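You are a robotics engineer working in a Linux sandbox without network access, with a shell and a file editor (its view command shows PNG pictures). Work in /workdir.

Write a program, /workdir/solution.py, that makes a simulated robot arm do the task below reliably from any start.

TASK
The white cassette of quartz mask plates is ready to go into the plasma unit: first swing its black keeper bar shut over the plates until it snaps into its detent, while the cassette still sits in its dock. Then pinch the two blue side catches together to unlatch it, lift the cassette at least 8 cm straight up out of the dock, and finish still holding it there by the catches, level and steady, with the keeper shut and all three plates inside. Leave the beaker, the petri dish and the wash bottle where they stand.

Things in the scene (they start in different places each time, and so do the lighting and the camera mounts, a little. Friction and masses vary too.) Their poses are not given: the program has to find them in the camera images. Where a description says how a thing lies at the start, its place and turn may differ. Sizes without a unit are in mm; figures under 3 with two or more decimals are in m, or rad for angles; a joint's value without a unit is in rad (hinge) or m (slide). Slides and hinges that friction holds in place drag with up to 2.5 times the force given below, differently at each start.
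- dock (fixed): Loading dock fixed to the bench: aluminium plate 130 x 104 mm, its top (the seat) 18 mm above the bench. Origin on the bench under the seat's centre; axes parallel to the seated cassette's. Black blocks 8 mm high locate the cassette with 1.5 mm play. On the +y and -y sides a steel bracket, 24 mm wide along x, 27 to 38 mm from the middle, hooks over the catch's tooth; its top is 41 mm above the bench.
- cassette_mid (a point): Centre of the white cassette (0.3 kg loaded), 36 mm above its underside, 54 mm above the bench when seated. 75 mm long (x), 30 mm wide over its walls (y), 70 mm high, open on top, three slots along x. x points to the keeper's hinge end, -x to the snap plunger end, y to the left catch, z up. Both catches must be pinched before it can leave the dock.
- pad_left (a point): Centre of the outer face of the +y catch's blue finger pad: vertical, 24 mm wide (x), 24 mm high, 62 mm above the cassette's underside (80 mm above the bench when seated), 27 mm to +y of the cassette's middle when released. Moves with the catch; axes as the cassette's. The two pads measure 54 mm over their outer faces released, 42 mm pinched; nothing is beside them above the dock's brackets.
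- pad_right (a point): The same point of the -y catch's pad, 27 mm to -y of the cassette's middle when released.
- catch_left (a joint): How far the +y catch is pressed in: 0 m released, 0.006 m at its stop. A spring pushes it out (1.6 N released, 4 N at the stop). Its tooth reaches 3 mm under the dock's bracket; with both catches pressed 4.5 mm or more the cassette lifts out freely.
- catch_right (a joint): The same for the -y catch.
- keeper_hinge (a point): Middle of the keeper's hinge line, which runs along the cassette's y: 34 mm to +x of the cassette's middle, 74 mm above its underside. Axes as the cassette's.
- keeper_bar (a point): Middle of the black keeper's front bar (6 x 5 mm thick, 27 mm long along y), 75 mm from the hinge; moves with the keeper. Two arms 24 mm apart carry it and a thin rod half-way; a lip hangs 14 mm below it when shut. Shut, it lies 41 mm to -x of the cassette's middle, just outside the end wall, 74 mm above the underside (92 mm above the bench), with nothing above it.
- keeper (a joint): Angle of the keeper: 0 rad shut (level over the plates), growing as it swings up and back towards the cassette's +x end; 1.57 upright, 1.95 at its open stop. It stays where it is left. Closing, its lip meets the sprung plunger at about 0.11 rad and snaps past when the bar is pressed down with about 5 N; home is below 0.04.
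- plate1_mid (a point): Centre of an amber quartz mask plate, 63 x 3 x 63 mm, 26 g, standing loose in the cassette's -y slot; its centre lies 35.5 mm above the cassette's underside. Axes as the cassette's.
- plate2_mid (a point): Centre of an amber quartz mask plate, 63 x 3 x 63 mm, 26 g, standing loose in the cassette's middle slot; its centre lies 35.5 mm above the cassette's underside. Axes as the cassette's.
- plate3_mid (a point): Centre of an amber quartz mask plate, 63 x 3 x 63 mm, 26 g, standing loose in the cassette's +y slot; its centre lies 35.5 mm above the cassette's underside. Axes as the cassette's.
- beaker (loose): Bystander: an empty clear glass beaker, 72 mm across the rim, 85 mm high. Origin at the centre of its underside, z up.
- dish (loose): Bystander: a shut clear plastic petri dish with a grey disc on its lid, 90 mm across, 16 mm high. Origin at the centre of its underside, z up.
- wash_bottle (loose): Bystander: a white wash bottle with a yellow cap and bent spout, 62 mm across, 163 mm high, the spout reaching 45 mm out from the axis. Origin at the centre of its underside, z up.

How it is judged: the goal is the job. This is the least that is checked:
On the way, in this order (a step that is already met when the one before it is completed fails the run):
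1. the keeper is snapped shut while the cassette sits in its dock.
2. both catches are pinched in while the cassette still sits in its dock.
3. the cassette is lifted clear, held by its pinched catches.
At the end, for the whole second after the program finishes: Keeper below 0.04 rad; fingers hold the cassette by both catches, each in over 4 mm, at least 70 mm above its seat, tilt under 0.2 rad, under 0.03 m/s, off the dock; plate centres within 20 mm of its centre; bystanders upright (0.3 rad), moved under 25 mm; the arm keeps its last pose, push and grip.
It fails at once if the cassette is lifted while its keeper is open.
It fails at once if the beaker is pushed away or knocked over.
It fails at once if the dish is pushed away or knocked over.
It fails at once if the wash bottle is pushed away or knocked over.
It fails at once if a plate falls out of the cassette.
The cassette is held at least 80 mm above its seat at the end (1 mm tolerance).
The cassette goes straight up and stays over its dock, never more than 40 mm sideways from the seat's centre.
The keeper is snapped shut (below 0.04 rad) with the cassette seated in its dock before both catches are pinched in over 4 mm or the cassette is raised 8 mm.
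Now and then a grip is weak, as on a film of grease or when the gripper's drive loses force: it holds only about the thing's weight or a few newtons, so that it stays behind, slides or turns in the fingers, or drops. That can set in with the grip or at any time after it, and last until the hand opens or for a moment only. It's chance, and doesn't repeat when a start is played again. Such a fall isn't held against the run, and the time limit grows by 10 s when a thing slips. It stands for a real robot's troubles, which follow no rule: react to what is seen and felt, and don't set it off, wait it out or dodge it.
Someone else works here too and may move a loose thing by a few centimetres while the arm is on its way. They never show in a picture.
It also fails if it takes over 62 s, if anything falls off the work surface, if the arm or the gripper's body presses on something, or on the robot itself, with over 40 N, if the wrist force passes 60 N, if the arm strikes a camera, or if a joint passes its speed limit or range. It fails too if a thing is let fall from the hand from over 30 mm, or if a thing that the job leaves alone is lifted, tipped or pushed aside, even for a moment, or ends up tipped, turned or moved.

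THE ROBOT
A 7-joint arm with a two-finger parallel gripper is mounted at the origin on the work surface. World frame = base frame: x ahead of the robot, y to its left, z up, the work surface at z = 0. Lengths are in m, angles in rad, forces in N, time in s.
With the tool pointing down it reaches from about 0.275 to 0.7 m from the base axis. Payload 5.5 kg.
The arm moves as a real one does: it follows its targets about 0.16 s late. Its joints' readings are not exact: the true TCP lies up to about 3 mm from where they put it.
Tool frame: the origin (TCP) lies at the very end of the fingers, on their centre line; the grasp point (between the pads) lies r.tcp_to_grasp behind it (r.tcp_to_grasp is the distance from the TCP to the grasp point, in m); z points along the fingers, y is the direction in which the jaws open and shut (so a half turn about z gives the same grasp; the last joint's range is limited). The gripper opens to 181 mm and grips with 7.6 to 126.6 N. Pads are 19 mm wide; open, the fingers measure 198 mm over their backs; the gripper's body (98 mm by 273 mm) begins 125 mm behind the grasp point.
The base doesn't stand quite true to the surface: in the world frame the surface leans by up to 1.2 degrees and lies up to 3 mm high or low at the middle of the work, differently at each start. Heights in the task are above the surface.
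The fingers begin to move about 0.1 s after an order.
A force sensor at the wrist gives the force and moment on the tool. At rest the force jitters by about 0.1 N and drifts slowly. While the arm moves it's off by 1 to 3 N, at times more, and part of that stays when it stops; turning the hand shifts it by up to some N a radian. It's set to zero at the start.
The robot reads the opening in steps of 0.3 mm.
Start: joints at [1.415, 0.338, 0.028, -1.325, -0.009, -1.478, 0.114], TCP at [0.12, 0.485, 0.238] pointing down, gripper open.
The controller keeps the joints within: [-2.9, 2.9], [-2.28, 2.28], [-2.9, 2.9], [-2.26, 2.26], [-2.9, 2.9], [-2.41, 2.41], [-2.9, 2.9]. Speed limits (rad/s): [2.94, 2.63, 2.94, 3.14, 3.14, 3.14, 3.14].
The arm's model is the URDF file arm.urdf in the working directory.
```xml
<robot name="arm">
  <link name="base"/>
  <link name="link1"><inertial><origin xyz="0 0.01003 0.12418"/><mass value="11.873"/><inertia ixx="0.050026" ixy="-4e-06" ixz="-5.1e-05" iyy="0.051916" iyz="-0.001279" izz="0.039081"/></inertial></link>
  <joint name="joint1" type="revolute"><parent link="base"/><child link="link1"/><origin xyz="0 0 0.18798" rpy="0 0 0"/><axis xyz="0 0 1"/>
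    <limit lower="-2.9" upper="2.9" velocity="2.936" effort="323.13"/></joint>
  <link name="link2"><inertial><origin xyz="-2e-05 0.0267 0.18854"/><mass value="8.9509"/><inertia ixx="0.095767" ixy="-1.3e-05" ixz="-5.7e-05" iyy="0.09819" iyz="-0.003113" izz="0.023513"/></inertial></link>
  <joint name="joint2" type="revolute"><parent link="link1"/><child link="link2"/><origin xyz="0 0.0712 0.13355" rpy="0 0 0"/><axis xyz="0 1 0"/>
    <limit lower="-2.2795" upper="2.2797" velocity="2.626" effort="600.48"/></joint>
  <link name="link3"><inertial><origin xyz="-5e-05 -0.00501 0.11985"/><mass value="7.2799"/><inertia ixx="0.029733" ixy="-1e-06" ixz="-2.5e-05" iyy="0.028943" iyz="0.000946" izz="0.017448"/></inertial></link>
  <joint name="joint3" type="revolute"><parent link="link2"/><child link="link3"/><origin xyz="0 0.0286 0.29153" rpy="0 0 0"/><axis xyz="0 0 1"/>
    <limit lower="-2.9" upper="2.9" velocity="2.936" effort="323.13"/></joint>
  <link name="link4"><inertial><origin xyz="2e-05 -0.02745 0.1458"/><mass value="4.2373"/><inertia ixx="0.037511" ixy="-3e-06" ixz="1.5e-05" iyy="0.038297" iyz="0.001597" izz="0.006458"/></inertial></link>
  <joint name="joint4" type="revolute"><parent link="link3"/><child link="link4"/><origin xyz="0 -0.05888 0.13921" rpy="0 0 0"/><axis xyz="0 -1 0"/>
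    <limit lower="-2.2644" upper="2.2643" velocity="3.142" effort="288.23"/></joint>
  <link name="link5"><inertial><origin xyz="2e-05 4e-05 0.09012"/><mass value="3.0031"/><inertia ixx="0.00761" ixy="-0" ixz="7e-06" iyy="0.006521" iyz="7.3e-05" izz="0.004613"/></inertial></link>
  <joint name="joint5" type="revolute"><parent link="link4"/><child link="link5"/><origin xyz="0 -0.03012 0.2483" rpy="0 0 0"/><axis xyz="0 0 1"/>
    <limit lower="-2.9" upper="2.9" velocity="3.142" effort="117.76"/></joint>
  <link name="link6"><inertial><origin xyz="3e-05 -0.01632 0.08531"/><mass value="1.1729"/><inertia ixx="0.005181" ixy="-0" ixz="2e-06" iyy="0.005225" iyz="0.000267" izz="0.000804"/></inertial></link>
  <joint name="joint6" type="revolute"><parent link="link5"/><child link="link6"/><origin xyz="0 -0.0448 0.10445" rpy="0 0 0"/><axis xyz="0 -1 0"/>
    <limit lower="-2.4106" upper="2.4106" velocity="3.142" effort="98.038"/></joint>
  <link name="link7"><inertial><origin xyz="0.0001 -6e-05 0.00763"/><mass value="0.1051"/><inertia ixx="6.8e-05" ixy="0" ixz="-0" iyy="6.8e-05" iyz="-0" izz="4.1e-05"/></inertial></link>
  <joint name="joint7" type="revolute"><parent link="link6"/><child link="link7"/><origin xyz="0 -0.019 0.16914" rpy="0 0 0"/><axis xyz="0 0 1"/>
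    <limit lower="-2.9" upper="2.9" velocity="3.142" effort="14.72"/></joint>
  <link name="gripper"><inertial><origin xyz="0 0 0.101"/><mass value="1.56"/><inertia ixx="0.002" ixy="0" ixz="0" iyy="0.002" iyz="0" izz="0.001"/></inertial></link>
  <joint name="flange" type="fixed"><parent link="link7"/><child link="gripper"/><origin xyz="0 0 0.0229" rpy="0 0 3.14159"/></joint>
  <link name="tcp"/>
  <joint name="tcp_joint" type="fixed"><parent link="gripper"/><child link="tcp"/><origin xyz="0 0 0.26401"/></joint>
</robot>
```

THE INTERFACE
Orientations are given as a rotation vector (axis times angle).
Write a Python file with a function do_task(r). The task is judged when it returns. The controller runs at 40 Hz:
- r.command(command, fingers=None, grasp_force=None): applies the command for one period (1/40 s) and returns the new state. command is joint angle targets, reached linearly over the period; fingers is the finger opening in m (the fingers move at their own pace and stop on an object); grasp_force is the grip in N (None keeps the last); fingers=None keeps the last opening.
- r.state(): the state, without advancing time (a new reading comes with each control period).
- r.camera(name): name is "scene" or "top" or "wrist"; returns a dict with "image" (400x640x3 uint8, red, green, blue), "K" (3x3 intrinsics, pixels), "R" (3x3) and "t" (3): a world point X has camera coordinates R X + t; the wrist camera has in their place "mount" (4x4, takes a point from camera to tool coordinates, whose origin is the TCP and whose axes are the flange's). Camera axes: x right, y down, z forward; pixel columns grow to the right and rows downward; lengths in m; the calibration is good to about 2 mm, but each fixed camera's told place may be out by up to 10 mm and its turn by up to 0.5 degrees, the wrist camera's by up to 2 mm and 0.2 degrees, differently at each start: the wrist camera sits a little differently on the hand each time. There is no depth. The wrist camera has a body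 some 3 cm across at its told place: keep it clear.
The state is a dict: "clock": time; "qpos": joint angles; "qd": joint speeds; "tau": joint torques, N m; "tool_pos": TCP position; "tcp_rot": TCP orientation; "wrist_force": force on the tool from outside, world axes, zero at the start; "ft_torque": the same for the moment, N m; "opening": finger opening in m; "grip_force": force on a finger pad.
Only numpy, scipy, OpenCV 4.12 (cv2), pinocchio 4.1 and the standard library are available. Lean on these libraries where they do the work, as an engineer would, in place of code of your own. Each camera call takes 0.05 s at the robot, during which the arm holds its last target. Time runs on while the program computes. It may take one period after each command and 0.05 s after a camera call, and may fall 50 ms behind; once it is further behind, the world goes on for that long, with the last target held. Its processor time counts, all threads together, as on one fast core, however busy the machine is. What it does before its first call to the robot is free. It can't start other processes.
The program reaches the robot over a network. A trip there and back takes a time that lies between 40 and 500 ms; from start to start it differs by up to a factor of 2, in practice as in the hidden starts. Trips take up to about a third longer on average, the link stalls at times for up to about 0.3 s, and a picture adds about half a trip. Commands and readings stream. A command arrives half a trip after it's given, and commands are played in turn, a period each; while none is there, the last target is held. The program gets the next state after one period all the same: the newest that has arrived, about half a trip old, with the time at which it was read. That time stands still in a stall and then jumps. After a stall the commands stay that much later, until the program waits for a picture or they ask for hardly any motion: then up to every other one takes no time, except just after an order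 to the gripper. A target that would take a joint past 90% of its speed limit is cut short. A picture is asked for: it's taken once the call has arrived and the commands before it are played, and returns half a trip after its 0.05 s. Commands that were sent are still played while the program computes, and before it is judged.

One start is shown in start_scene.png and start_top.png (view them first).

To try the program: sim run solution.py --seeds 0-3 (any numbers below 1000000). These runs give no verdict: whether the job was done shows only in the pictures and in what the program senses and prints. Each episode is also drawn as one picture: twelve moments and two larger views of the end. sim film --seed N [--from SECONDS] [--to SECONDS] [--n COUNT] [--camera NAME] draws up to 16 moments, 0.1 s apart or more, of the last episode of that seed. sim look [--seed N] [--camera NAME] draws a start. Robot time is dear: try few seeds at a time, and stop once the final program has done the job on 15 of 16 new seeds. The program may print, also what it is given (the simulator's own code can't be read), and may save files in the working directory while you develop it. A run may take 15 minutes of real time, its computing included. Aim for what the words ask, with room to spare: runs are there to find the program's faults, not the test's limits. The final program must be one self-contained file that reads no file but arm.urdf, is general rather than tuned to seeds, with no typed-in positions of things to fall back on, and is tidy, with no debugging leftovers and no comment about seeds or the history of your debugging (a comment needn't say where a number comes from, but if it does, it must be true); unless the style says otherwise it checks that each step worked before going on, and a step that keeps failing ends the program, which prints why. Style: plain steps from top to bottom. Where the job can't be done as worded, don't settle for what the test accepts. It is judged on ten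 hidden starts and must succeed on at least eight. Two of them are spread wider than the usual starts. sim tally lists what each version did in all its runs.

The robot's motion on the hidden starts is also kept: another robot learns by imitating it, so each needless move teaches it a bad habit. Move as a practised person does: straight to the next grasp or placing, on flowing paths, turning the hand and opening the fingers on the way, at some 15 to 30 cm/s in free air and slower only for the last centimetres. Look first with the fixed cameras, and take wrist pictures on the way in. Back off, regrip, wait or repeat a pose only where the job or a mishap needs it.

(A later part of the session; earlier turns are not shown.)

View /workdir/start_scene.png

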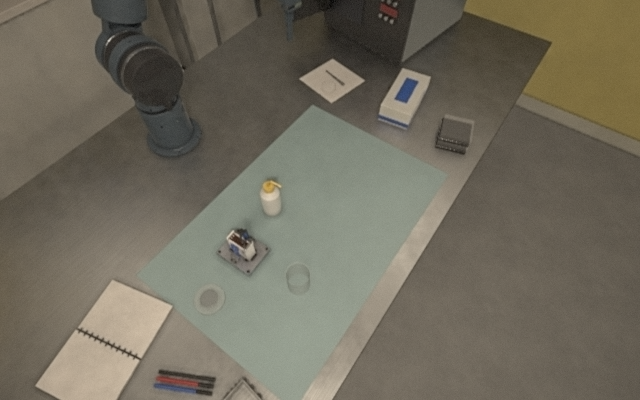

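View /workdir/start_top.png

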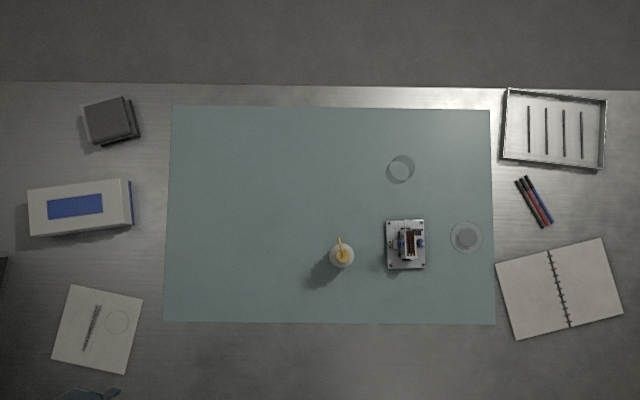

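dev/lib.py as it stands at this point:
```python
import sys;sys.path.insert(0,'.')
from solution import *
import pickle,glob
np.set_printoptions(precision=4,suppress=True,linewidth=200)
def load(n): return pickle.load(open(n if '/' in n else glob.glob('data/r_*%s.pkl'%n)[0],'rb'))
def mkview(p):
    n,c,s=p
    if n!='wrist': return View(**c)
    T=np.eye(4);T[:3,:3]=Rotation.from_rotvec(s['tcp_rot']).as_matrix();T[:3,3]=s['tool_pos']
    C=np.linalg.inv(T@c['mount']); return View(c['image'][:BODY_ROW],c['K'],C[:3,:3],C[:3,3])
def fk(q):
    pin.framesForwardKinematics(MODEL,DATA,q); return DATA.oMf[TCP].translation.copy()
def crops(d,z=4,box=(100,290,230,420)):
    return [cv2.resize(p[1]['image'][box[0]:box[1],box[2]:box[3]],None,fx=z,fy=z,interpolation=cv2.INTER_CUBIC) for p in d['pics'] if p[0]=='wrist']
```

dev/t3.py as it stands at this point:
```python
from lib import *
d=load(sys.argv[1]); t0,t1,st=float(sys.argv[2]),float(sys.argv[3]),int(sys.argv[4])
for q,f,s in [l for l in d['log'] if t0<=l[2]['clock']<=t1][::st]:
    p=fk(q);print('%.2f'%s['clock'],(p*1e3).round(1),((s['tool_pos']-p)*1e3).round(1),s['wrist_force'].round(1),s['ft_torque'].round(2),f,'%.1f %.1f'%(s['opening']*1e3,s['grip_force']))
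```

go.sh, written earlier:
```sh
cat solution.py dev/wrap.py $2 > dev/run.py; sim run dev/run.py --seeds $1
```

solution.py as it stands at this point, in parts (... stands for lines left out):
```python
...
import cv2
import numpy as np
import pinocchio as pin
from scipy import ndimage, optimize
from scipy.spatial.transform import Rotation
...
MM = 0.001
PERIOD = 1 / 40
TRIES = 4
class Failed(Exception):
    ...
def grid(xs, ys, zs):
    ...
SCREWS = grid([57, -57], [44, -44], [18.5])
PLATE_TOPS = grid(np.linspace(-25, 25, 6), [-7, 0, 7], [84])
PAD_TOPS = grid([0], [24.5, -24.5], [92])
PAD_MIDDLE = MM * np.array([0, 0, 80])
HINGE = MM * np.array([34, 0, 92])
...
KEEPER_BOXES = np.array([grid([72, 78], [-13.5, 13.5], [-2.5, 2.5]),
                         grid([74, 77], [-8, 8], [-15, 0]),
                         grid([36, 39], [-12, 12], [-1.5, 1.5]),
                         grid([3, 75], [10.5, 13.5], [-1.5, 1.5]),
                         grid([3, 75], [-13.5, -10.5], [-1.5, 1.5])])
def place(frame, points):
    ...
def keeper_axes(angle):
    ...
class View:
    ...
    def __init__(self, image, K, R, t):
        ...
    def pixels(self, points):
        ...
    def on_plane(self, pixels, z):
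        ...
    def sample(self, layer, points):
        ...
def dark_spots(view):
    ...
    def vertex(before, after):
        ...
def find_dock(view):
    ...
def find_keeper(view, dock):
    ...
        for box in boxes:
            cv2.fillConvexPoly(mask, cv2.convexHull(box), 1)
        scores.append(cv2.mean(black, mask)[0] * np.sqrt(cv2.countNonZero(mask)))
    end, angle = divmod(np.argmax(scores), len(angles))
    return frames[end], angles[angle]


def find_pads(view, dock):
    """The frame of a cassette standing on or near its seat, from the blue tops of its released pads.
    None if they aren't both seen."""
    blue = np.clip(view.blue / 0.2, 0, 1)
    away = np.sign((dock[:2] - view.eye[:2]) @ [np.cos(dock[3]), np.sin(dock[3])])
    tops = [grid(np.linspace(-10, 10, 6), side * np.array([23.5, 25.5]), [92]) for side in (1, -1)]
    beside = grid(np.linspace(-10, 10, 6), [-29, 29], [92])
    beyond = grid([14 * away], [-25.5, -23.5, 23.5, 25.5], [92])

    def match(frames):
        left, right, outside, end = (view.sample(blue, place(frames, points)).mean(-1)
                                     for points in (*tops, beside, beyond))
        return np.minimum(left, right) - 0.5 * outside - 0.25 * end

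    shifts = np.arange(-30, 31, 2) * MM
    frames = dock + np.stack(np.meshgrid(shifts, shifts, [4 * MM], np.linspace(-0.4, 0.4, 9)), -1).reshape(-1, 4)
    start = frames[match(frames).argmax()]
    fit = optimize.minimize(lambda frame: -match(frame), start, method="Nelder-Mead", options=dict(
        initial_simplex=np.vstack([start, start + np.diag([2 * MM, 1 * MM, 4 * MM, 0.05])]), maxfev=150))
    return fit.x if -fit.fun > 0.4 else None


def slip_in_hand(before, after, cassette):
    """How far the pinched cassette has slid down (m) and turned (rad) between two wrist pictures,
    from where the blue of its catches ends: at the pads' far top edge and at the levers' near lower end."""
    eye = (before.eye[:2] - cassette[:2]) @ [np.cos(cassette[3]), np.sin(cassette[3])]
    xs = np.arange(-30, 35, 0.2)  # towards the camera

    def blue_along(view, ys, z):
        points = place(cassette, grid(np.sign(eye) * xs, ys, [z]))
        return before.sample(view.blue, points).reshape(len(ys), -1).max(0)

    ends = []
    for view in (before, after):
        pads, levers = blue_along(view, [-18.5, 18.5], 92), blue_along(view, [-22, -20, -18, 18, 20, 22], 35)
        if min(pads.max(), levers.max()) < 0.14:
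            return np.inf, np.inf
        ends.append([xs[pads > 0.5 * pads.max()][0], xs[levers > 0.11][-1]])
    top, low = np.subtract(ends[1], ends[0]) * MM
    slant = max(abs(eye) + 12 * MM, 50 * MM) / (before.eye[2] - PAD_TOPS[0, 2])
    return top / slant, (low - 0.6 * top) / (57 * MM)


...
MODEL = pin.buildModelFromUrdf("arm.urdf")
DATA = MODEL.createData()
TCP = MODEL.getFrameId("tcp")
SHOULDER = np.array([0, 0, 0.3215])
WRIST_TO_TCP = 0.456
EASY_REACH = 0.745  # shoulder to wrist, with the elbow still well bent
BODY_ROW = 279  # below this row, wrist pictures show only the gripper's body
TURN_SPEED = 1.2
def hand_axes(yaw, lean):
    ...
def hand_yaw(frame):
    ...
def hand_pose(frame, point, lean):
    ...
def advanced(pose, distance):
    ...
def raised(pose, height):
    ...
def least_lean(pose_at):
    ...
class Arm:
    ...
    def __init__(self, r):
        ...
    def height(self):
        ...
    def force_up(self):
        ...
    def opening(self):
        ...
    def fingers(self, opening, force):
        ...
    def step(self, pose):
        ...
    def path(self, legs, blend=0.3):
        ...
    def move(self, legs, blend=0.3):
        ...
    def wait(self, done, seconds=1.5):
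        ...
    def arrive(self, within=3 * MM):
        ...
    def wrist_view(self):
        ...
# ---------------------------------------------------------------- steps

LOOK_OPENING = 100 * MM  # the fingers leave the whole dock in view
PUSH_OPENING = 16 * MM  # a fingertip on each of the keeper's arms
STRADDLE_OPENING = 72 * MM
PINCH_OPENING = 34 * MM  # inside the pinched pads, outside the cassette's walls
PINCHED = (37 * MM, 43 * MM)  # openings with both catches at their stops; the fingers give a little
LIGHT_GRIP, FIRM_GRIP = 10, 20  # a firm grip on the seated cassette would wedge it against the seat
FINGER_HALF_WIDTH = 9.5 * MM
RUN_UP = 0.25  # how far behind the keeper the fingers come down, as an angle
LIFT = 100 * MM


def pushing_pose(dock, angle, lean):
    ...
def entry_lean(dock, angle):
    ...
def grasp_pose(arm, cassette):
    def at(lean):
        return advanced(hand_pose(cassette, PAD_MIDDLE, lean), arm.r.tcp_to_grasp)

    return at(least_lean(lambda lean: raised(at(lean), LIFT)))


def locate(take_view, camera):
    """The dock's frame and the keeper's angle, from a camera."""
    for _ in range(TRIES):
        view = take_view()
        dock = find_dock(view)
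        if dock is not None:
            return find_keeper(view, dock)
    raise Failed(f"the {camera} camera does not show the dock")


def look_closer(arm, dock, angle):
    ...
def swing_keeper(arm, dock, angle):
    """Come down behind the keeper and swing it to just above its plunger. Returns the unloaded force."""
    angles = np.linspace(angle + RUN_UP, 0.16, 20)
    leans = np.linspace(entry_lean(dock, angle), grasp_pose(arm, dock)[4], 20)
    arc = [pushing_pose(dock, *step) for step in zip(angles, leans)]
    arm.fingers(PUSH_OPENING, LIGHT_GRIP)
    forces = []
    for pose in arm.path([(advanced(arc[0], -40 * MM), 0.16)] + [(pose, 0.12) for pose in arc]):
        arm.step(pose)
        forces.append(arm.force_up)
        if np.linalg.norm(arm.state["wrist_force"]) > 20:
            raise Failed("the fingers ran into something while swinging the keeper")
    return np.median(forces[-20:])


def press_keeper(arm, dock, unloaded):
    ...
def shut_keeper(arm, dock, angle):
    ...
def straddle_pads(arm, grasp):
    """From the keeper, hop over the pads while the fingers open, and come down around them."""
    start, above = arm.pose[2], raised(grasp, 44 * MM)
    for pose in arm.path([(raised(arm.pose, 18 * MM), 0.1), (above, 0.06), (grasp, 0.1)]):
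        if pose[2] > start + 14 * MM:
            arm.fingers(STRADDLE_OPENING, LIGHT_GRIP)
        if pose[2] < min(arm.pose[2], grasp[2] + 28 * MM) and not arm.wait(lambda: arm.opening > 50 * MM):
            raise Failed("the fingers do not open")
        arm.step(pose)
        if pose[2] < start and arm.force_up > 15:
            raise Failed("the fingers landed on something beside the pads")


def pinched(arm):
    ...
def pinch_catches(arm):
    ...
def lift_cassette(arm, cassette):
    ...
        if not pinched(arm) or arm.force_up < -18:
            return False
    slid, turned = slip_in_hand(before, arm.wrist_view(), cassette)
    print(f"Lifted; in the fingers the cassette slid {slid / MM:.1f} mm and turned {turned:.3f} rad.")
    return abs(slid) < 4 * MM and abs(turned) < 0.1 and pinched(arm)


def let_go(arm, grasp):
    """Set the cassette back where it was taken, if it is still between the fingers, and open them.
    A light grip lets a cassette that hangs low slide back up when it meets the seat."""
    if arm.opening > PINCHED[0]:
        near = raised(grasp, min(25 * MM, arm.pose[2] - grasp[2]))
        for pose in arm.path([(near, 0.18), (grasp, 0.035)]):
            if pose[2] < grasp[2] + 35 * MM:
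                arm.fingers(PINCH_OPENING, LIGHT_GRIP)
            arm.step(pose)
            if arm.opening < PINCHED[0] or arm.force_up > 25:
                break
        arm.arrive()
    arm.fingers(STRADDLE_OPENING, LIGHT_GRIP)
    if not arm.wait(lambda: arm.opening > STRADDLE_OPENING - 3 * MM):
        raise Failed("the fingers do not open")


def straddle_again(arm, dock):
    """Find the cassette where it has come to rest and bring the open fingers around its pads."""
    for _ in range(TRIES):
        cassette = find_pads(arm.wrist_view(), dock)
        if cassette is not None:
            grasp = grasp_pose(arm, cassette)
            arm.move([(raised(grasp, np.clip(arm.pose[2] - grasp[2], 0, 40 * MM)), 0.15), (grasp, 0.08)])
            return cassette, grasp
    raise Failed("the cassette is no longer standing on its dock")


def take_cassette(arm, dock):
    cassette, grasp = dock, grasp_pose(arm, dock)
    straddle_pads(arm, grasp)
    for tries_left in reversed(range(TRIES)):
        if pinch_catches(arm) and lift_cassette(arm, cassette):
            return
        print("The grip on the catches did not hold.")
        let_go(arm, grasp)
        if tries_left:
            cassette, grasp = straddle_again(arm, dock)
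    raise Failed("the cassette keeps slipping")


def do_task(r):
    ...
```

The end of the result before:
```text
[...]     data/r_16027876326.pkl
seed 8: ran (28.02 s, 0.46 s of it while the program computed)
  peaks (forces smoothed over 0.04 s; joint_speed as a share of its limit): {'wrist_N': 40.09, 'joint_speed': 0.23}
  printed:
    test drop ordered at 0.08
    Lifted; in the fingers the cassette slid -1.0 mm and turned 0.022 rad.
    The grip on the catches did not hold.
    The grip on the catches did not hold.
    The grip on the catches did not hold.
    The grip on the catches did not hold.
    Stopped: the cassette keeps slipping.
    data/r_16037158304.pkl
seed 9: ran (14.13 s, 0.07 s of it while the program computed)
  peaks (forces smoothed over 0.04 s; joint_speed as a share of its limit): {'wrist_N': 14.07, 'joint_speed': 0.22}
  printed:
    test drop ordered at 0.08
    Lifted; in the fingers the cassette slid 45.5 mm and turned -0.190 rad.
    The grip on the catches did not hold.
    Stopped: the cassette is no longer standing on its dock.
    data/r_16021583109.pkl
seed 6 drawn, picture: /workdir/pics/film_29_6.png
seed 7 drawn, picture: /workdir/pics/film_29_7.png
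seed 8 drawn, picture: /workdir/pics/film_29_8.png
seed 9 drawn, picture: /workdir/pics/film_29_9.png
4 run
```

```bash
cd /workdir; cat > dev/t8.py <<'E'
from lib import *
rows=[]
for n in sys.argv[1:]:
    c=crops(load(n),2,(110,290,240,410))[2:8]; c+=[np.zeros_like(c[0])]*(6-len(c)); rows.append(np.hstack(c))
cv2.imwrite('pics/z.png',np.vstack(rows)[...,::-1])
E
python dev/t8.py 9247 6326 8304 3109; python dev/t3.py 6326 9.5 19 5
```

View /workdir/pics/z.png

```text
9.51 [438.   37.5 120.8] [ -0.5  -0.7 -28.3] [-0.  -0.2 -4.4] [ 0.01 -0.02 -0.02] None 40.7 9.8
9.63 [437.6  37.4 140.8] [ -0.2  -0.9 -33.9] [-0.3 -0.2 -3.3] [-0.02 -0.02 -0.  ] None 43.2 3.6
9.75 [437.6  37.4 136.9] [  0.5  -1.1 -11.8] [-0.2 -0.4  0.3] [-0.03  0.03 -0.  ] None 54.7 0.0
9.88 [437.4  37.4 118.3] [ 3.1 -0.7 20.2] [ 0.4 -0.5  2.3] [-0.01 -0.01 -0.  ] None 55.9 0.0
10.01 [437.2  37.4  97.9] [ 6.  -0.1 37.7] [0.9 0.5 2.9] [-0.   -0.08  0.  ] None 55.9 0.0
10.13 [437.1  37.4  88.9] [ 4.7 -0.1 28.2] [ 0.  -0.2 -0.9] [-0.03  0.03 -0.  ] None 55.6 0.0
10.26 [437.1  37.4  84.5] [ 2.4 -0.3 15.2] [-0.4  0.1 -1. ] [-0.01  0.02  0.  ] None 38.3 0.0
10.38 [437.1  37.4  83.6] [4.5 1.1 8.3] [ 3.6 18.5 22.9] [ 6.02 -1.31  0.05] None 35.6 14.1
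10.51 [437.1  37.4  83.6] [5.3 1.5 4.9] [ 3.3 19.3 28.9] [ 6.29 -1.26  0.08] None 40.1 16.8
10.63 [437.1  37.4  83.6] [5.8 1.6 4.3] [ 2.6 19.5 31.6] [ 6.44 -1.06  0.1 ] None 40.7 18.0
10.76 [437.1  37.4  83.6] [5.9 1.6 4.3] [ 2.5 19.5 31.8] [ 6.46 -1.04  0.11] None 41.0 18.1
10.88 [437.1  37.4  83.6] [5.9 1.6 4.2] [ 2.5 19.6 32. ] [ 6.47 -1.03  0.11] None 41.0 18.2
11.01 [437.1  37.4  83.6] [5.9 1.6 4.2] [ 2.6 19.6 32. ] [ 6.46 -1.03  0.12] None 41.0 18.2
11.13 [437.1  37.4  83.6] [5.9 1.6 4.2] [ 2.6 19.6 32. ] [ 6.46 -1.01  0.1 ] None 41.0 18.2
11.25 [437.1  37.4  83.6] [5.9 1.6 4.2] [ 2.5 19.7 32. ] [ 6.47 -1.04  0.12] None 41.0 18.2
11.37 [437.1  37.4  83.6] [5.9 1.6 4.2] [ 2.5 19.6 32. ] [ 6.47 -1.03  0.12] None 41.0 18.2
11.37 [437.1  37.4  83.6] [5.9 1.6 4.2] [ 2.5 19.6 32. ] [ 6.47 -1.03  0.12] None 41.0 18.2
11.63 [437.1  37.4  83.6] [5.9 1.6 4.2] [ 2.6 19.5 31.9] [ 6.46 -1.04  0.11] None 41.0 18.2
11.74 [437.1  37.4  83.6] [5.9 1.6 4.2] [ 2.5 19.6 31.9] [ 6.46 -1.03  0.11] None 41.0 18.2
11.88 [437.1  37.4  83.6] [5.9 1.6 4.2] [ 2.6 19.6 32. ] [ 6.47 -1.03  0.12] None 41.0 18.2
11.93 [437.1  37.4  83.6] [5.9 1.6 4.2] [ 2.7 19.6 31.9] [ 6.45 -1.03  0.12] None 41.0 18.2
12.13 [437.1  37.4  83.6] [3.4 0.8 2.7] [ 0.3 -1.3  4.8] [-0.08 -0.19 -0.03] None 67.5 2.3
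12.25 [437.1  37.4  83.6] [3.3 0.8 2.5] [ 0.9 -1.3  4.8] [-0.05 -0.25 -0.03] None 71.7 2.1
12.38 [437.1  37.4  83.6] [2.4 0.6 1.8] [ 1.6 -0.9  9.2] [ 0.2  -0.67 -0.07] None 72.0 4.4
12.77 [438.7  38.9  83.6] [ 0.7 -0.9  1.7] [ 1.8 -0.8  9.2] [ 0.23 -0.68 -0.07] None 72.0 4.5
12.90 [444.   43.7  81.5] [-4.6 -5.7  3.7] [ 2.2 -0.6 11.3] [ 0.29 -0.85 -0.11] None 72.0 5.1
13.03 [445.   44.6  78.8] [-5.8 -5.9  4.2] [ 4.1  1.7 25.7] [ 1.54 -1.55 -0.15] None 72.0 12.6
13.14 [445.   44.6  78.7] [-3.3 -3.3  2.1] [ 2.2  5.2 22.8] [ 2.43 -0.79 -0.02] None 72.0 11.5
13.28 [445.   44.6  78.7] [-4.1 -2.8 -0.6] [ 0.9 -1.  14. ] [ 0.43 -0.38 -0.05] None 72.0 6.8
13.40 [445.   44.6  78.7] [-3.7 -2.5 -0.8] [ 1.   4.2 19.6] [ 1.83 -0.38 -0.04] None 66.0 9.8
13.53 [445.   44.6  78.7] [-3.7 -2.6 -0.8] [-1.2 -4.6 20.5] [-0.77  0.29  0.03] None 60.8 14.7
13.65 [445.   44.6  78.7] [-3.7 -2.6 -0.8] [-1.2 -4.7 20.5] [-0.79  0.3   0.03] None 60.8 14.7
13.78 [445.   44.6  78.7] [-3.7 -2.6 -0.8] [-1.2 -4.6 20.5] [-0.79  0.28  0.03] None 60.8 14.7
13.90 [445.   44.6  78.7] [-3.7 -2.6 -0.8] [-1.2 -4.7 20.4] [-0.78  0.3   0.02] None 60.8 14.7
14.01 [445.   44.6  78.7] [-3.7 -2.6 -0.8] [-1.2 -4.7 20.5] [-0.78  0.31  0.02] None 60.8 14.7
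14.15 [445.   44.6  78.7] [-3.7 -2.6 -0.8] [-1.2 -4.7 20.5] [-0.79  0.3   0.03] None 60.8 14.7
14.28 [445.   44.6  78.7] [-3.7 -2.6 -0.8] [-1.1 -4.8 20.5] [-0.78  0.3   0.03] None 60.8 14.7
14.40 [445.   44.6  78.7] [-3.7 -2.6 -0.8] [-1.1 -4.7 20.6] [-0.8   0.29  0.03] None 60.8 14.7
14.53 [445.   44.6  78.7] [-3.7 -2.6 -0.8] [-1.2 -4.7 20.4] [-0.78  0.29  0.02] None 60.8 14.7
14.65 [445.   44.6  78.7] [-3.7 -2.6 -0.8] [-1.2 -4.8 20.5] [-0.78  0.29  0.03] None 60.8 14.7
14.77 [445.   44.6  78.7] [-3.7 -2.6 -0.8] [-1.2 -4.8 20.4] [-0.81  0.3   0.02] None 60.8 14.7
14.90 [445.   44.6  78.7] [-3.7 -2.6 -0.8] [-1.1 -4.7 20.5] [-0.78  0.3   0.02] None 60.8 14.7
15.03 [445.   44.6  78.7] [-3.7 -2.6 -0.8] [-1.2 -4.7 20.4] [-0.79  0.3   0.02] None 60.8 14.7
15.15 [445.   44.6  78.7] [-3.7 -2.6 -0.8] [-1.2 -4.6 20.3] [-0.78  0.29  0.02] None 60.8 14.7
15.22 [445.   44.6  78.7] [-3.7 -2.6 -0.8] [-1.1 -4.8 20.4] [-0.81  0.3   0.01] None 60.8 14.7
15.39 [445.   44.6  78.7] [-3.7 -2.6 -0.8] [-1.1 -4.8 20.5] [-0.8   0.31  0.01] None 60.8 14.7
15.52 [445.   44.6  78.7] [-3.7 -2.6 -0.8] [-1.2 -4.7 20.4] [-0.79  0.3   0.01] None 60.8 14.7
15.65 [445.   44.6  78.7] [-3.7 -2.6 -0.8] [-1.2 -4.7 20.5] [-0.8   0.31  0.01] None 60.8 14.7
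15.77 [445.   44.6  78.7] [-3.7 -2.6 -0.8] [-1.3 -4.8 20.5] [-0.79  0.3   0.01] None 60.8 14.7
15.90 [445.   44.6  78.7] [-3.7 -2.6 -0.8] [-1.2 -4.8 20.4] [-0.78  0.31  0.03] None 60.8 14.7
16.02 [445.   44.6  78.7] [-3.7 -2.6 -0.8] [-1.3 -4.7 20.4] [-0.79  0.3   0.02] None 60.8 14.7
16.15 [445.   44.6  78.7] [-3.7 -2.6 -0.8] [-1.2 -4.7 20.5] [-0.79  0.29  0.02] None 60.8 14.7
16.27 [445.   44.6  78.7] [-3.7 -2.6 -0.8] [-1.2 -4.8 20.4] [-0.79  0.3   0.02] None 60.8 14.7
16.40 [445.   44.6  78.7] [-3.7 -2.6 -0.8] [-1.3 -4.8 20.5] [-0.8   0.31  0.02] None 60.8 14.7
16.52 [445.   44.6  78.7] [-3.7 -2.6 -0.8] [-1.1 -4.7 20.5] [-0.8   0.3   0.01] None 60.8 14.7
16.65 [445.   44.6  78.7] [-3.7 -2.5 -0.8] [-0.1 -0.5 16.6] [ 0.42 -0.07 -0.03] None 63.2 7.6
16.77 [445.   44.6  78.7] [-3.7 -2.6 -0.8] [-0.5 -3.2 14.5] [-0.38  0.14  0.  ] None 71.4 6.2
16.90 [445.   44.6  78.7] [-3.7 -2.6 -0.8] [-0.5 -3.2 14.2] [-0.31  0.09  0.01] None 72.0 6.2
17.02 [445.   44.6  78.7] [-3.7 -2.6 -0.8] [-0.5 -3.3 14.2] [-0.35  0.1   0.01] None 72.0 6.2
17.15 [445.   44.6  78.7] [-3.7 -2.6 -0.8] [-0.5 -3.5 14.1] [-0.34  0.11  0.01] None 72.0 6.2
17.27 [445.   44.6  78.7] [-3.7 -2.6 -0.8] [-0.5 -3.3 14. ] [-0.35  0.09  0.  ] None 72.0 6.2
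17.39 [445.   44.6  78.7] [-3.7 -2.6 -0.8] [-0.5 -3.3 14.1] [-0.34  0.11  0.01] None 72.0 6.2
17.52 [445.   44.6  78.7] [-3.7 -2.6 -0.8] [-0.5 -3.4 14. ] [-0.34  0.11  0.02] None 72.0 6.2
17.65 [445.   44.6  78.7] [-3.7 -2.6 -0.8] [-0.6 -3.3 14. ] [-0.33  0.1   0.01] None 72.0 6.2
17.77 [445.   44.6  78.7] [-3.7 -2.6 -0.8] [-0.6 -3.3 14.1] [-0.35  0.11  0.02] None 72.0 6.2
17.89 [445.   44.6  78.7] [-3.7 -2.6 -0.8] [-0.4 -3.3 14.2] [-0.35  0.1   0.01] None 72.0 6.2
18.02 [445.   44.6  78.7] [-3.7 -2.6 -0.8] [-0.6 -3.3 14.2] [-0.35  0.1   0.  ] None 72.0 6.2
18.14 [445.   44.6  78.7] [-3.7 -2.6 -0.8] [-0.5 -3.2 14.1] [-0.34  0.09 -0.  ] None 72.0 6.2
18.48 [444.7  44.6  78.7] [-3.5 -2.6 -0.8] [-0.6 -3.4 14.1] [-0.33  0.1   0.01] None 72.0 6.2
18.60 [439.7  44.2  77.2] [ 1.6 -2.2  0.7] [-0.5 -3.3 14.1] [-0.34  0.1  -0.  ] None 72.0 6.2
18.73 [436.7  44.   69.2] [ 5.5 -1.7  8.5] [-1.4 -2.2 16.1] [-0.06  0.41  0.05] None 72.0 6.7
```

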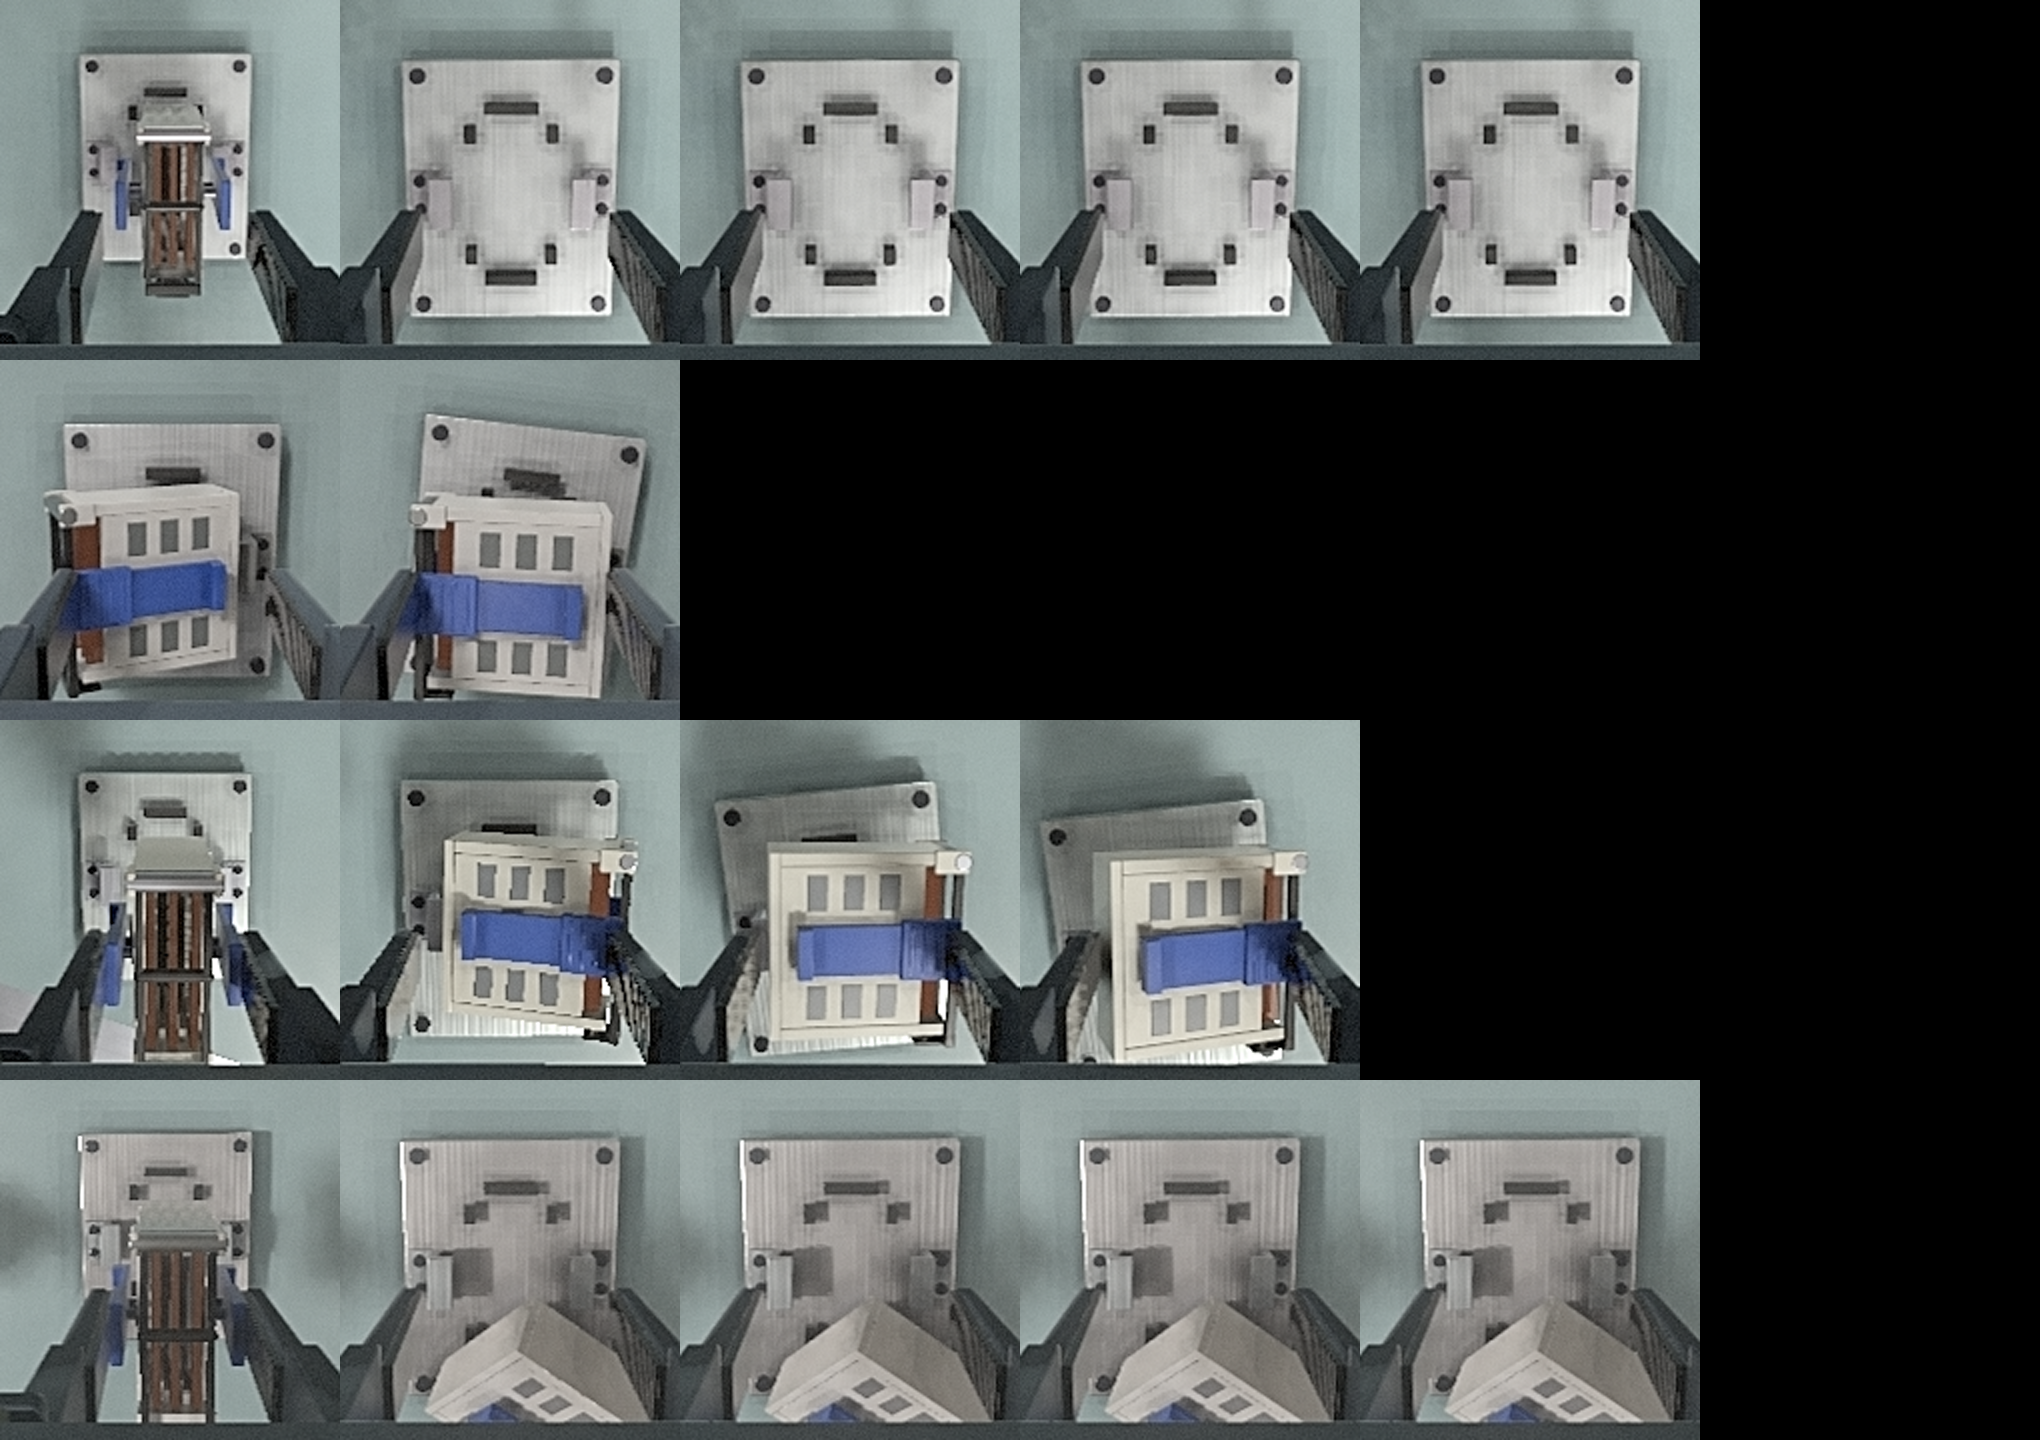

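```bash
cd /workdir; sim film --seed 6 --from 11.0 --to 13.2 --n 12 --camera wrist; sim film --seed 7 --from 9.5 --to 10.7 --n 12 --camera wrist; python dev/t3.py 9247 10.4 13.5 3
```

```text
picture: /workdir/pics/part_0_6.png
picture: /workdir/pics/part_1_7.png
10.41 [528.1  49.5 100.7] [ -1.3   0.3 -15.7] [-0.7 -0.8 -3.1] [-0.04 -0.01  0.01] 0.034 40.4 10.0
10.47 [527.9  49.5 110.5] [ -0.5   0.3 -22. ] [ 0.3 -0.1 -2.6] [-0.04 -0.02  0.01] None 40.4 10.0
10.48 [527.7  49.4 122.4] [ -0.2   0.3 -33.4] [ 0.3  0.  -2.7] [-0.04 -0.02  0.01] None 40.4 10.0
10.63 [527.5  49.4 134.4] [ -0.2  -0.1 -37.1] [-0.7 -1.  -3.2] [-0.04  0.08  0.02] None 38.9 20.0
10.70 [527.2  49.4 146.4] [  0.6  -0.1 -44.1] [ 0.3 -1.1 -2.5] [-0.05 -0.    0.01] None 38.9 20.0
10.78 [527.   49.4 158.2] [  0.7  -0.2 -50.4] [ 0.  -1.  -4.5] [-0.02 -0.04  0.01] None 38.9 20.0
10.83 [526.8  49.4 168. ] [  0.2  -0.5 -54.2] [-0.3 -1.3 -4.2] [-0.05  0.05  0.02] None 38.9 20.0
10.93 [526.7  49.4 172.5] [  0.4  -0.6 -45.8] [ 0.1 -0.6 -2.8] [-0.04 -0.    0.03] None 38.9 20.0
11.00 [526.7  49.4 173.2] [  0.7  -0.8 -34.5] [ 0.3 -0.5 -2.3] [-0.03 -0.01  0.02] None 38.9 20.0
11.07 [526.7  49.4 173.2] [  0.8  -0.9 -22.5] [-0.3 -0.5 -2.3] [-0.02  0.    0.01] None 38.9 20.0
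11.15 [526.7  49.4 173.2] [  1.2  -1.  -11.7] [ 1.4 -0.2 -2.1] [-0.02 -0.04  0.01] None 40.1 11.5
11.22 [526.7  49.4 173.2] [ 1.7 -1.1 -4.2] [ 0.4 -0.7 -1.2] [-0.03 -0.02  0.02] None 40.4 9.8
11.58 [526.7  49.4 173.1] [ 0.2 -1.4  0.2] [ 0.2 -0.8  0.2] [-0.04 -0.    0.02] None 55.9 0.0
11.68 [526.7  49.4 171.1] [ 0.2 -1.4  2.3] [ 0.1 -0.8  0.1] [-0.03 -0.    0.02] None 55.9 0.0
11.74 [526.7  49.4 163.3] [ 0.2 -1.4 10.2] [ 0.1 -0.7  0.2] [-0.04  0.    0.02] None 55.9 0.0
11.82 [526.7  49.4 150.7] [ 0.2 -1.4 22.8] [ 0.1 -0.6  0.2] [-0.04  0.    0.02] None 55.9 0.0
11.90 [526.7  49.4 137.2] [ 2.5 -1.  36. ] [-0.5 -0.7  2.1] [-0.03  0.03 -0.  ] None 55.9 0.0
11.97 [526.7  49.4 123.7] [ 5.5 -0.1 44.1] [ 0.5 -1.2  2.2] [-0.04 -0.07  0.01] None 55.9 0.0
12.04 [526.7  49.4 110.6] [ 4.5  0.  47.2] [-0.6 -0.4  1. ] [-0.03  0.05  0.02] None 55.9 0.0
12.12 [526.7  49.4 100.6] [ 3.5  0.1 42.6] [-0.  -0.9  0.5] [-0.04  0.03  0.01] None 55.9 0.0
12.19 [526.7  49.4  95.4] [ 3.3  0.2 35.8] [ 0.1 -0.5  0.2] [-0.04  0.01  0.01] None 55.9 0.0
12.22 [526.7  49.4  92.6] [ 3.1  0.3 32.7] [ 0.2 -0.5  0.2] [-0.05  0.01  0.03] None 55.9 0.0
12.22 [526.7  49.4  90. ] [ 3.1  0.3 35.4] [ 0.2 -0.5  0.2] [-0.05  0.01  0.03] None 55.9 0.0
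12.42 [526.7  49.4  88.3] [ 1.4  0.4 13.6] [-0.2 -0.4 -0.8] [-0.03  0.01  0.01] None 35.6 0.0
12.50 [526.7  49.4  88.3] [ 1.   0.3 10.1] [ 0.1 -0.6  0.1] [-0.05  0.03  0.02] None 34.4 0.0
12.57 [526.7  49.4  88.3] [1.4 0.4 8.5] [ 0.4 -0.6  0.6] [-0.05  0.    0.02] None 34.0 0.0
12.65 [526.7  49.4  88.3] [1.4 0.5 6. ] [ 0.1 -0.9  0.5] [-0.04 -0.02  0.03] None 34.0 0.0
12.72 [526.7  49.4  88.3] [0.9 0.4 3.5] [-0.1 -0.4 -0.2] [-0.04  0.    0.02] None 34.0 0.0
12.80 [526.7  49.4  88.3] [0.1 0.3 1.2] [-0.3 -0.7 -0.3] [-0.05  0.01  0.03] 0.07200000000000001 34.0 0.0
12.87 [526.7  49.4  88.3] [-0.1  0.3  0.4] [-0.2 -0.3 -0.3] [-0.02 -0.01  0.01] None 34.0 0.0
12.94 [526.7  49.4  88.3] [0.  0.3 0.2] [ 0.2 -0.3 -0.1] [-0.02  0.    0.01] None 34.0 0.0
13.02 [526.7  49.4  88.3] [0.1 0.3 0.1] [ 0.2 -0.3 -0.2] [-0.02 -0.    0.02] None 37.7 0.0
13.09 [526.7  49.4  88.3] [0.  0.3 0.1] [ 0.2 -0.4 -0.1] [-0.03 -0.01  0.02] None 50.8 0.0
13.17 [526.7  49.4  88.3] [-0.   0.3  0. ] [ 0.3 -0.4 -0.1] [-0.02 -0.01  0.02] None 65.7 0.0
```

View /workdir/pics/part_0_6.png

View /workdir/pics/part_1_7.png

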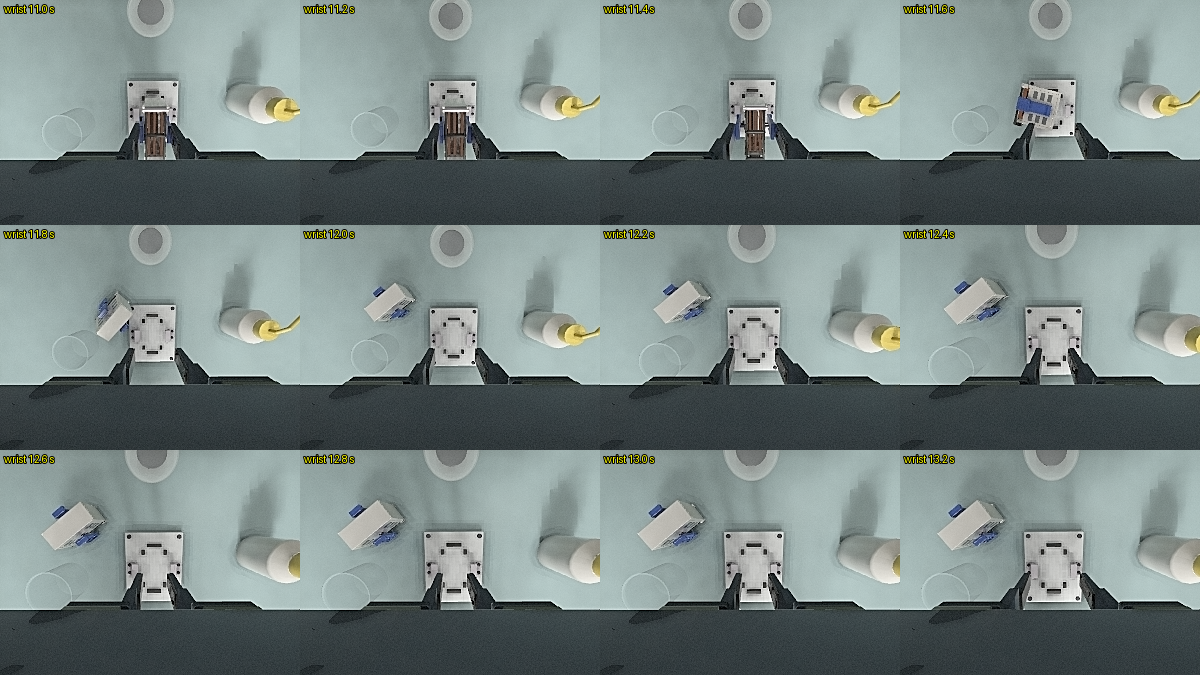

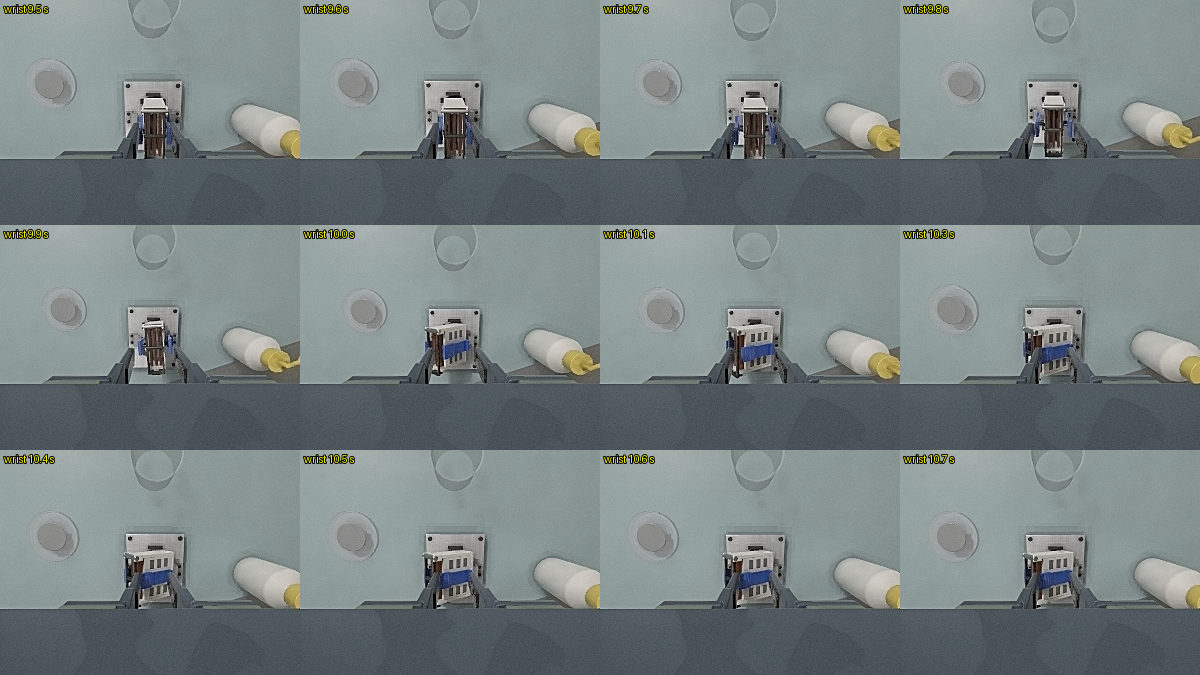

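```bash
cd /workdir; python - <<'E'
s=open('solution.py').read()
a=s.index('def find_pads'); b=s.index('def slip_in_hand')
s=s[:a]+'''def find_pads(view, dock):
    """The frame of a cassette standing on or near its seat, from the blue tops of its released pads.
    None unless both are seen, with the amber plates between them."""
    blue = np.clip(view.blue / 0.3, 0, 1)
    away = np.sign((dock[:2] - view.eye[:2]) @ [np.cos(dock[3]), np.sin(dock[3])])
    along = np.linspace(-10, 10, 6)
    parts = [grid(along, [24, 26], [92]), grid(along, [-24, -26], [92]), grid(along, [-29.5, 29.5], [92]),
             grid([14 * away], [-26, -24, 24, 26], [92])]

    def match(frames):
        left, right, beside, beyond = (view.sample(blue, place(frames, points)).mean(-1) for points in parts)
        return np.minimum(left, right) - 0.5 * beside - 0.25 * beyond

    shifts = np.arange(-30, 31, 2) * MM
    frames = dock + np.stack(np.meshgrid(shifts, shifts, [4 * MM], np.linspace(-0.4, 0.4, 9)), -1).reshape(-1, 4)
    frames = frames[view.sample(blue, place(frames, PAD_TOPS)).min(1) > 0.3]
    if not len(frames):
        return None
    start = frames[match(frames).argmax()]
    fit = optimize.minimize(lambda frame: -match(frame), start, method="Nelder-Mead", options=dict(
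        initial_simplex=np.vstack([start, start + np.diag([2 * MM, 1 * MM, 4 * MM, 0.05])]), maxfev=120))
    plates = place(fit.x, PLATE_TOPS)
    upright = view.sample(view.amber, plates).mean() > 0.08 and view.sample(blue, plates).mean() < 0.1
    return fit.x if upright and -fit.fun > 0.35 and abs(fit.x[2] - dock[2]) < 25 * MM else None


'''+s[b:]
a=s.index('def let_go'); b=s.index('def take_cassette')
s=s[:a]+'''def let_go(arm, grasp):
    """Set the cassette back where it was taken, if it is still between the fingers, and open them.
    A light grip lets a cassette that hangs low slide back up when it meets the seat."""
    if arm.pose[2] > grasp[2]:
        near = raised(grasp, min(28 * MM, arm.pose[2] - grasp[2]))
        for pose in arm.path([(near, 0.18), (grasp, 0.035)]):
            if not PINCHED[0] < arm.opening < RELEASED or arm.force_up > 22:
                break
            if pose[2] < grasp[2] + 40 * MM:
                arm.fingers(PINCH_OPENING, LIGHT_GRIP)
            arm.step(pose)
        else:
            arm.arrive()
    arm.fingers(STRADDLE_OPENING, LIGHT_GRIP)
    if not arm.wait(lambda: arm.opening > STRADDLE_OPENING - 3 * MM):
        raise Failed("the fingers do not open")


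def straddle_again(arm, dock):
    """Find the cassette where it has come to rest and bring the open fingers around its pads,
    feeling the way if it is off its seat. Returns its frame and the grasp."""
    for _ in range(TRIES):
        cassette = find_pads(arm.wrist_view(), dock)
        if cassette is not None:
            break
    else:
        raise Failed("the cassette has fallen over or off its dock")
    grasp = grasp_pose(arm, cassette)
    above = raised(grasp, np.clip(arm.pose[2] - grasp[2], 0, 32 * MM))
    speed = 0.08 if np.linalg.norm(cassette[:2] - dock[:2]) < 5 * MM else 0.012
    for pose in arm.path([(above, 0.15), (grasp, speed)]):
        arm.step(pose)
        check_fingers_free(arm)
    return cassette, grasp


'''+s[b:]
s=s.replace('''        if pose[2] < start and arm.force_up > 15:
            raise Failed("the fingers landed on something beside the pads")
''','''        if pose[2] < start:
            check_fingers_free(arm)
''')
s=s.replace('''        if np.linalg.norm(arm.state["wrist_force"]) > 20:
            raise Failed("the fingers ran into something while swinging the keeper")
''','''        check_fingers_free(arm)
''')
s=s.replace('''def locate(''','''def check_fingers_free(arm):
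    if np.linalg.norm(arm.state["wrist_force"]) > 15:
        arm.move([(raised(arm.pose, 30 * MM), 0.2)], blend=0.1)
        raise Failed("the fingers ran into something")


def locate(''')
s=s.replace('''LIGHT_GRIP, FIRM''','''RELEASED = 55 * MM
LIGHT_GRIP, FIRM''')
open('solution.py','w').write(s)
E
cat > dev/t9.py <<'E'
from lib import *
import time
for n,ks in (('8102',(2,3)),('7366',(1,2,3)),('8847',(1,2,3)),('5269',(4,)),('9247',(3,4)),('6326',(3,4)),('8304',(4,5,6)),('3109',(3,4))):
    d=load(n);V=[mkview(p) for p in d['pics']]
    dock,a=find_keeper(V[1],find_dock(V[1]))
    for k in ks:
        t=time.process_time();c=find_pads(V[k],dock);print(n,k,None if c is None else ((c-dock)*1e3).round(1),round(time.process_time()-t,3))
E
python dev/t9.py
cat > dev/drop.py <<'E'

def _tamper(s,f,g):
    if not s.log: return f,g
    st=s.log[-1][2]; nw=sum(p[0]=='wrist' for p in s.pics)
    if not hasattr(s,'k'):
        if nw<2: return f,g
        s.k=0; s.z0=st['tool_pos'][2]; s.done=False
        s.mode=MODES[int(s.pics[0][1]['t'][0]*1e6)%len(MODES)]; print('test mode',s.mode)
    s.k+=1
    if s.done: return f,g
    if f is not None and f>0.06: s.done=True; return f,g
    h=st['tool_pos'][2]-s.z0
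    if s.mode=='behind':
        if s.k==1: return 0.057,10
        if h>0.024: s.done=True; return 0.034,10
        st['opening']=0.0405; return None,None
    if s.mode=='low':
        if s.k==21: return 0.057,10
        if s.k==36: s.done=True; return 0.034,10
        if s.k>21: return None,None
    if s.mode=='drive':
        if s.k==34: return 0.047,10
        if s.k>34: return None,None
    return f,g
_cmd=_Log.command
def _c(s,*a):
    st=_cmd(s,*a)
    if getattr(s,'mode','')=='behind' and not s.done: st=dict(st,opening=0.0405)
    return st
_Log.command=_c
E
for m in behind:10 low:11 drive:12; do (cat dev/drop.py; echo "MODES=['${m%:*}']") > dev/d2.py; sh dev/go.sh ${m#*:} dev/d2.py; done
```

```text
8102 2 [-1.5  0.1  0.3 -7.9] 0.043
8102 3 [-1.1  0.1 -1.5  3. ] 0.043
7366 1 [-0.1 -1.   0.4 -8.6] 0.042
7366 2 [-2.8 -0.7 -1.  -0.5] 0.043
7366 3 [-3.4 -0.9 -2.  -4. ] 0.044
8847 1 [ 1.5  1.3  4.7 11.2] 0.043
8847 2 [ -1.3  -0.5  -1.6 -17.8] 0.042
8847 3 [ -1.8  -0.6  -3.  -10.7] 0.045
5269 4 [0.  1.  0.3 9.3] 0.043
9247 3 [-3.5 -1.9 25.  -2.3] 0.042
9247 4 None 0.005
6326 3 None 0.042
6326 4 None 0.044
8304 4 None 0.043
8304 5 None 0.038
8304 6 None 0.045
3109 3 None 0.005
3109 4 None 0.005
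seed 10: ran (15.94 s)
  peaks (forces smoothed over 0.04 s; joint_speed as a share of its limit): {'wrist_N': 11.53, 'joint_speed': 0.22}
  printed:
    test mode behind
    The grip on the catches did not hold.
    Lifted; in the fingers the cassette slid 0.5 mm and turned -0.009 rad.
    Done: the keeper is shut and the cassette is held above its dock.
    data/r_16171377434.pkl
seed 10 drawn, picture: /workdir/pics/film_30_10.png
1 run
seed 11: ran (14.76 s)
  peaks (forces smoothed over 0.04 s; joint_speed as a share of its limit): {'wrist_N': 15.83, 'joint_speed': 0.23}
  printed:
    test mode low
    The grip on the catches did not hold.
    Lifted; in the fingers the cassette slid 0.5 mm and turned 0.001 rad.
    Done: the keeper is shut and the cassette is held above its dock.
    data/r_16189386467.pkl
seed 11 drawn, picture: /workdir/pics/film_31_11.png
1 run
seed 12: ran (21.56 s)
  peaks (forces smoothed over 0.04 s; joint_speed as a share of its limit): {'wrist_N': 15.06, 'joint_speed': 0.31}
  printed:
    test mode drive
    The grip on the catches did not hold.
    The grip on the catches did not hold.
    The grip on the catches did not hold.
    The grip on the catches did not hold.
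    Stopped: the cassette keeps slipping.
    data/r_16214143588.pkl
seed 12 drawn, picture: /workdir/pics/film_32_12.png
1 run
```

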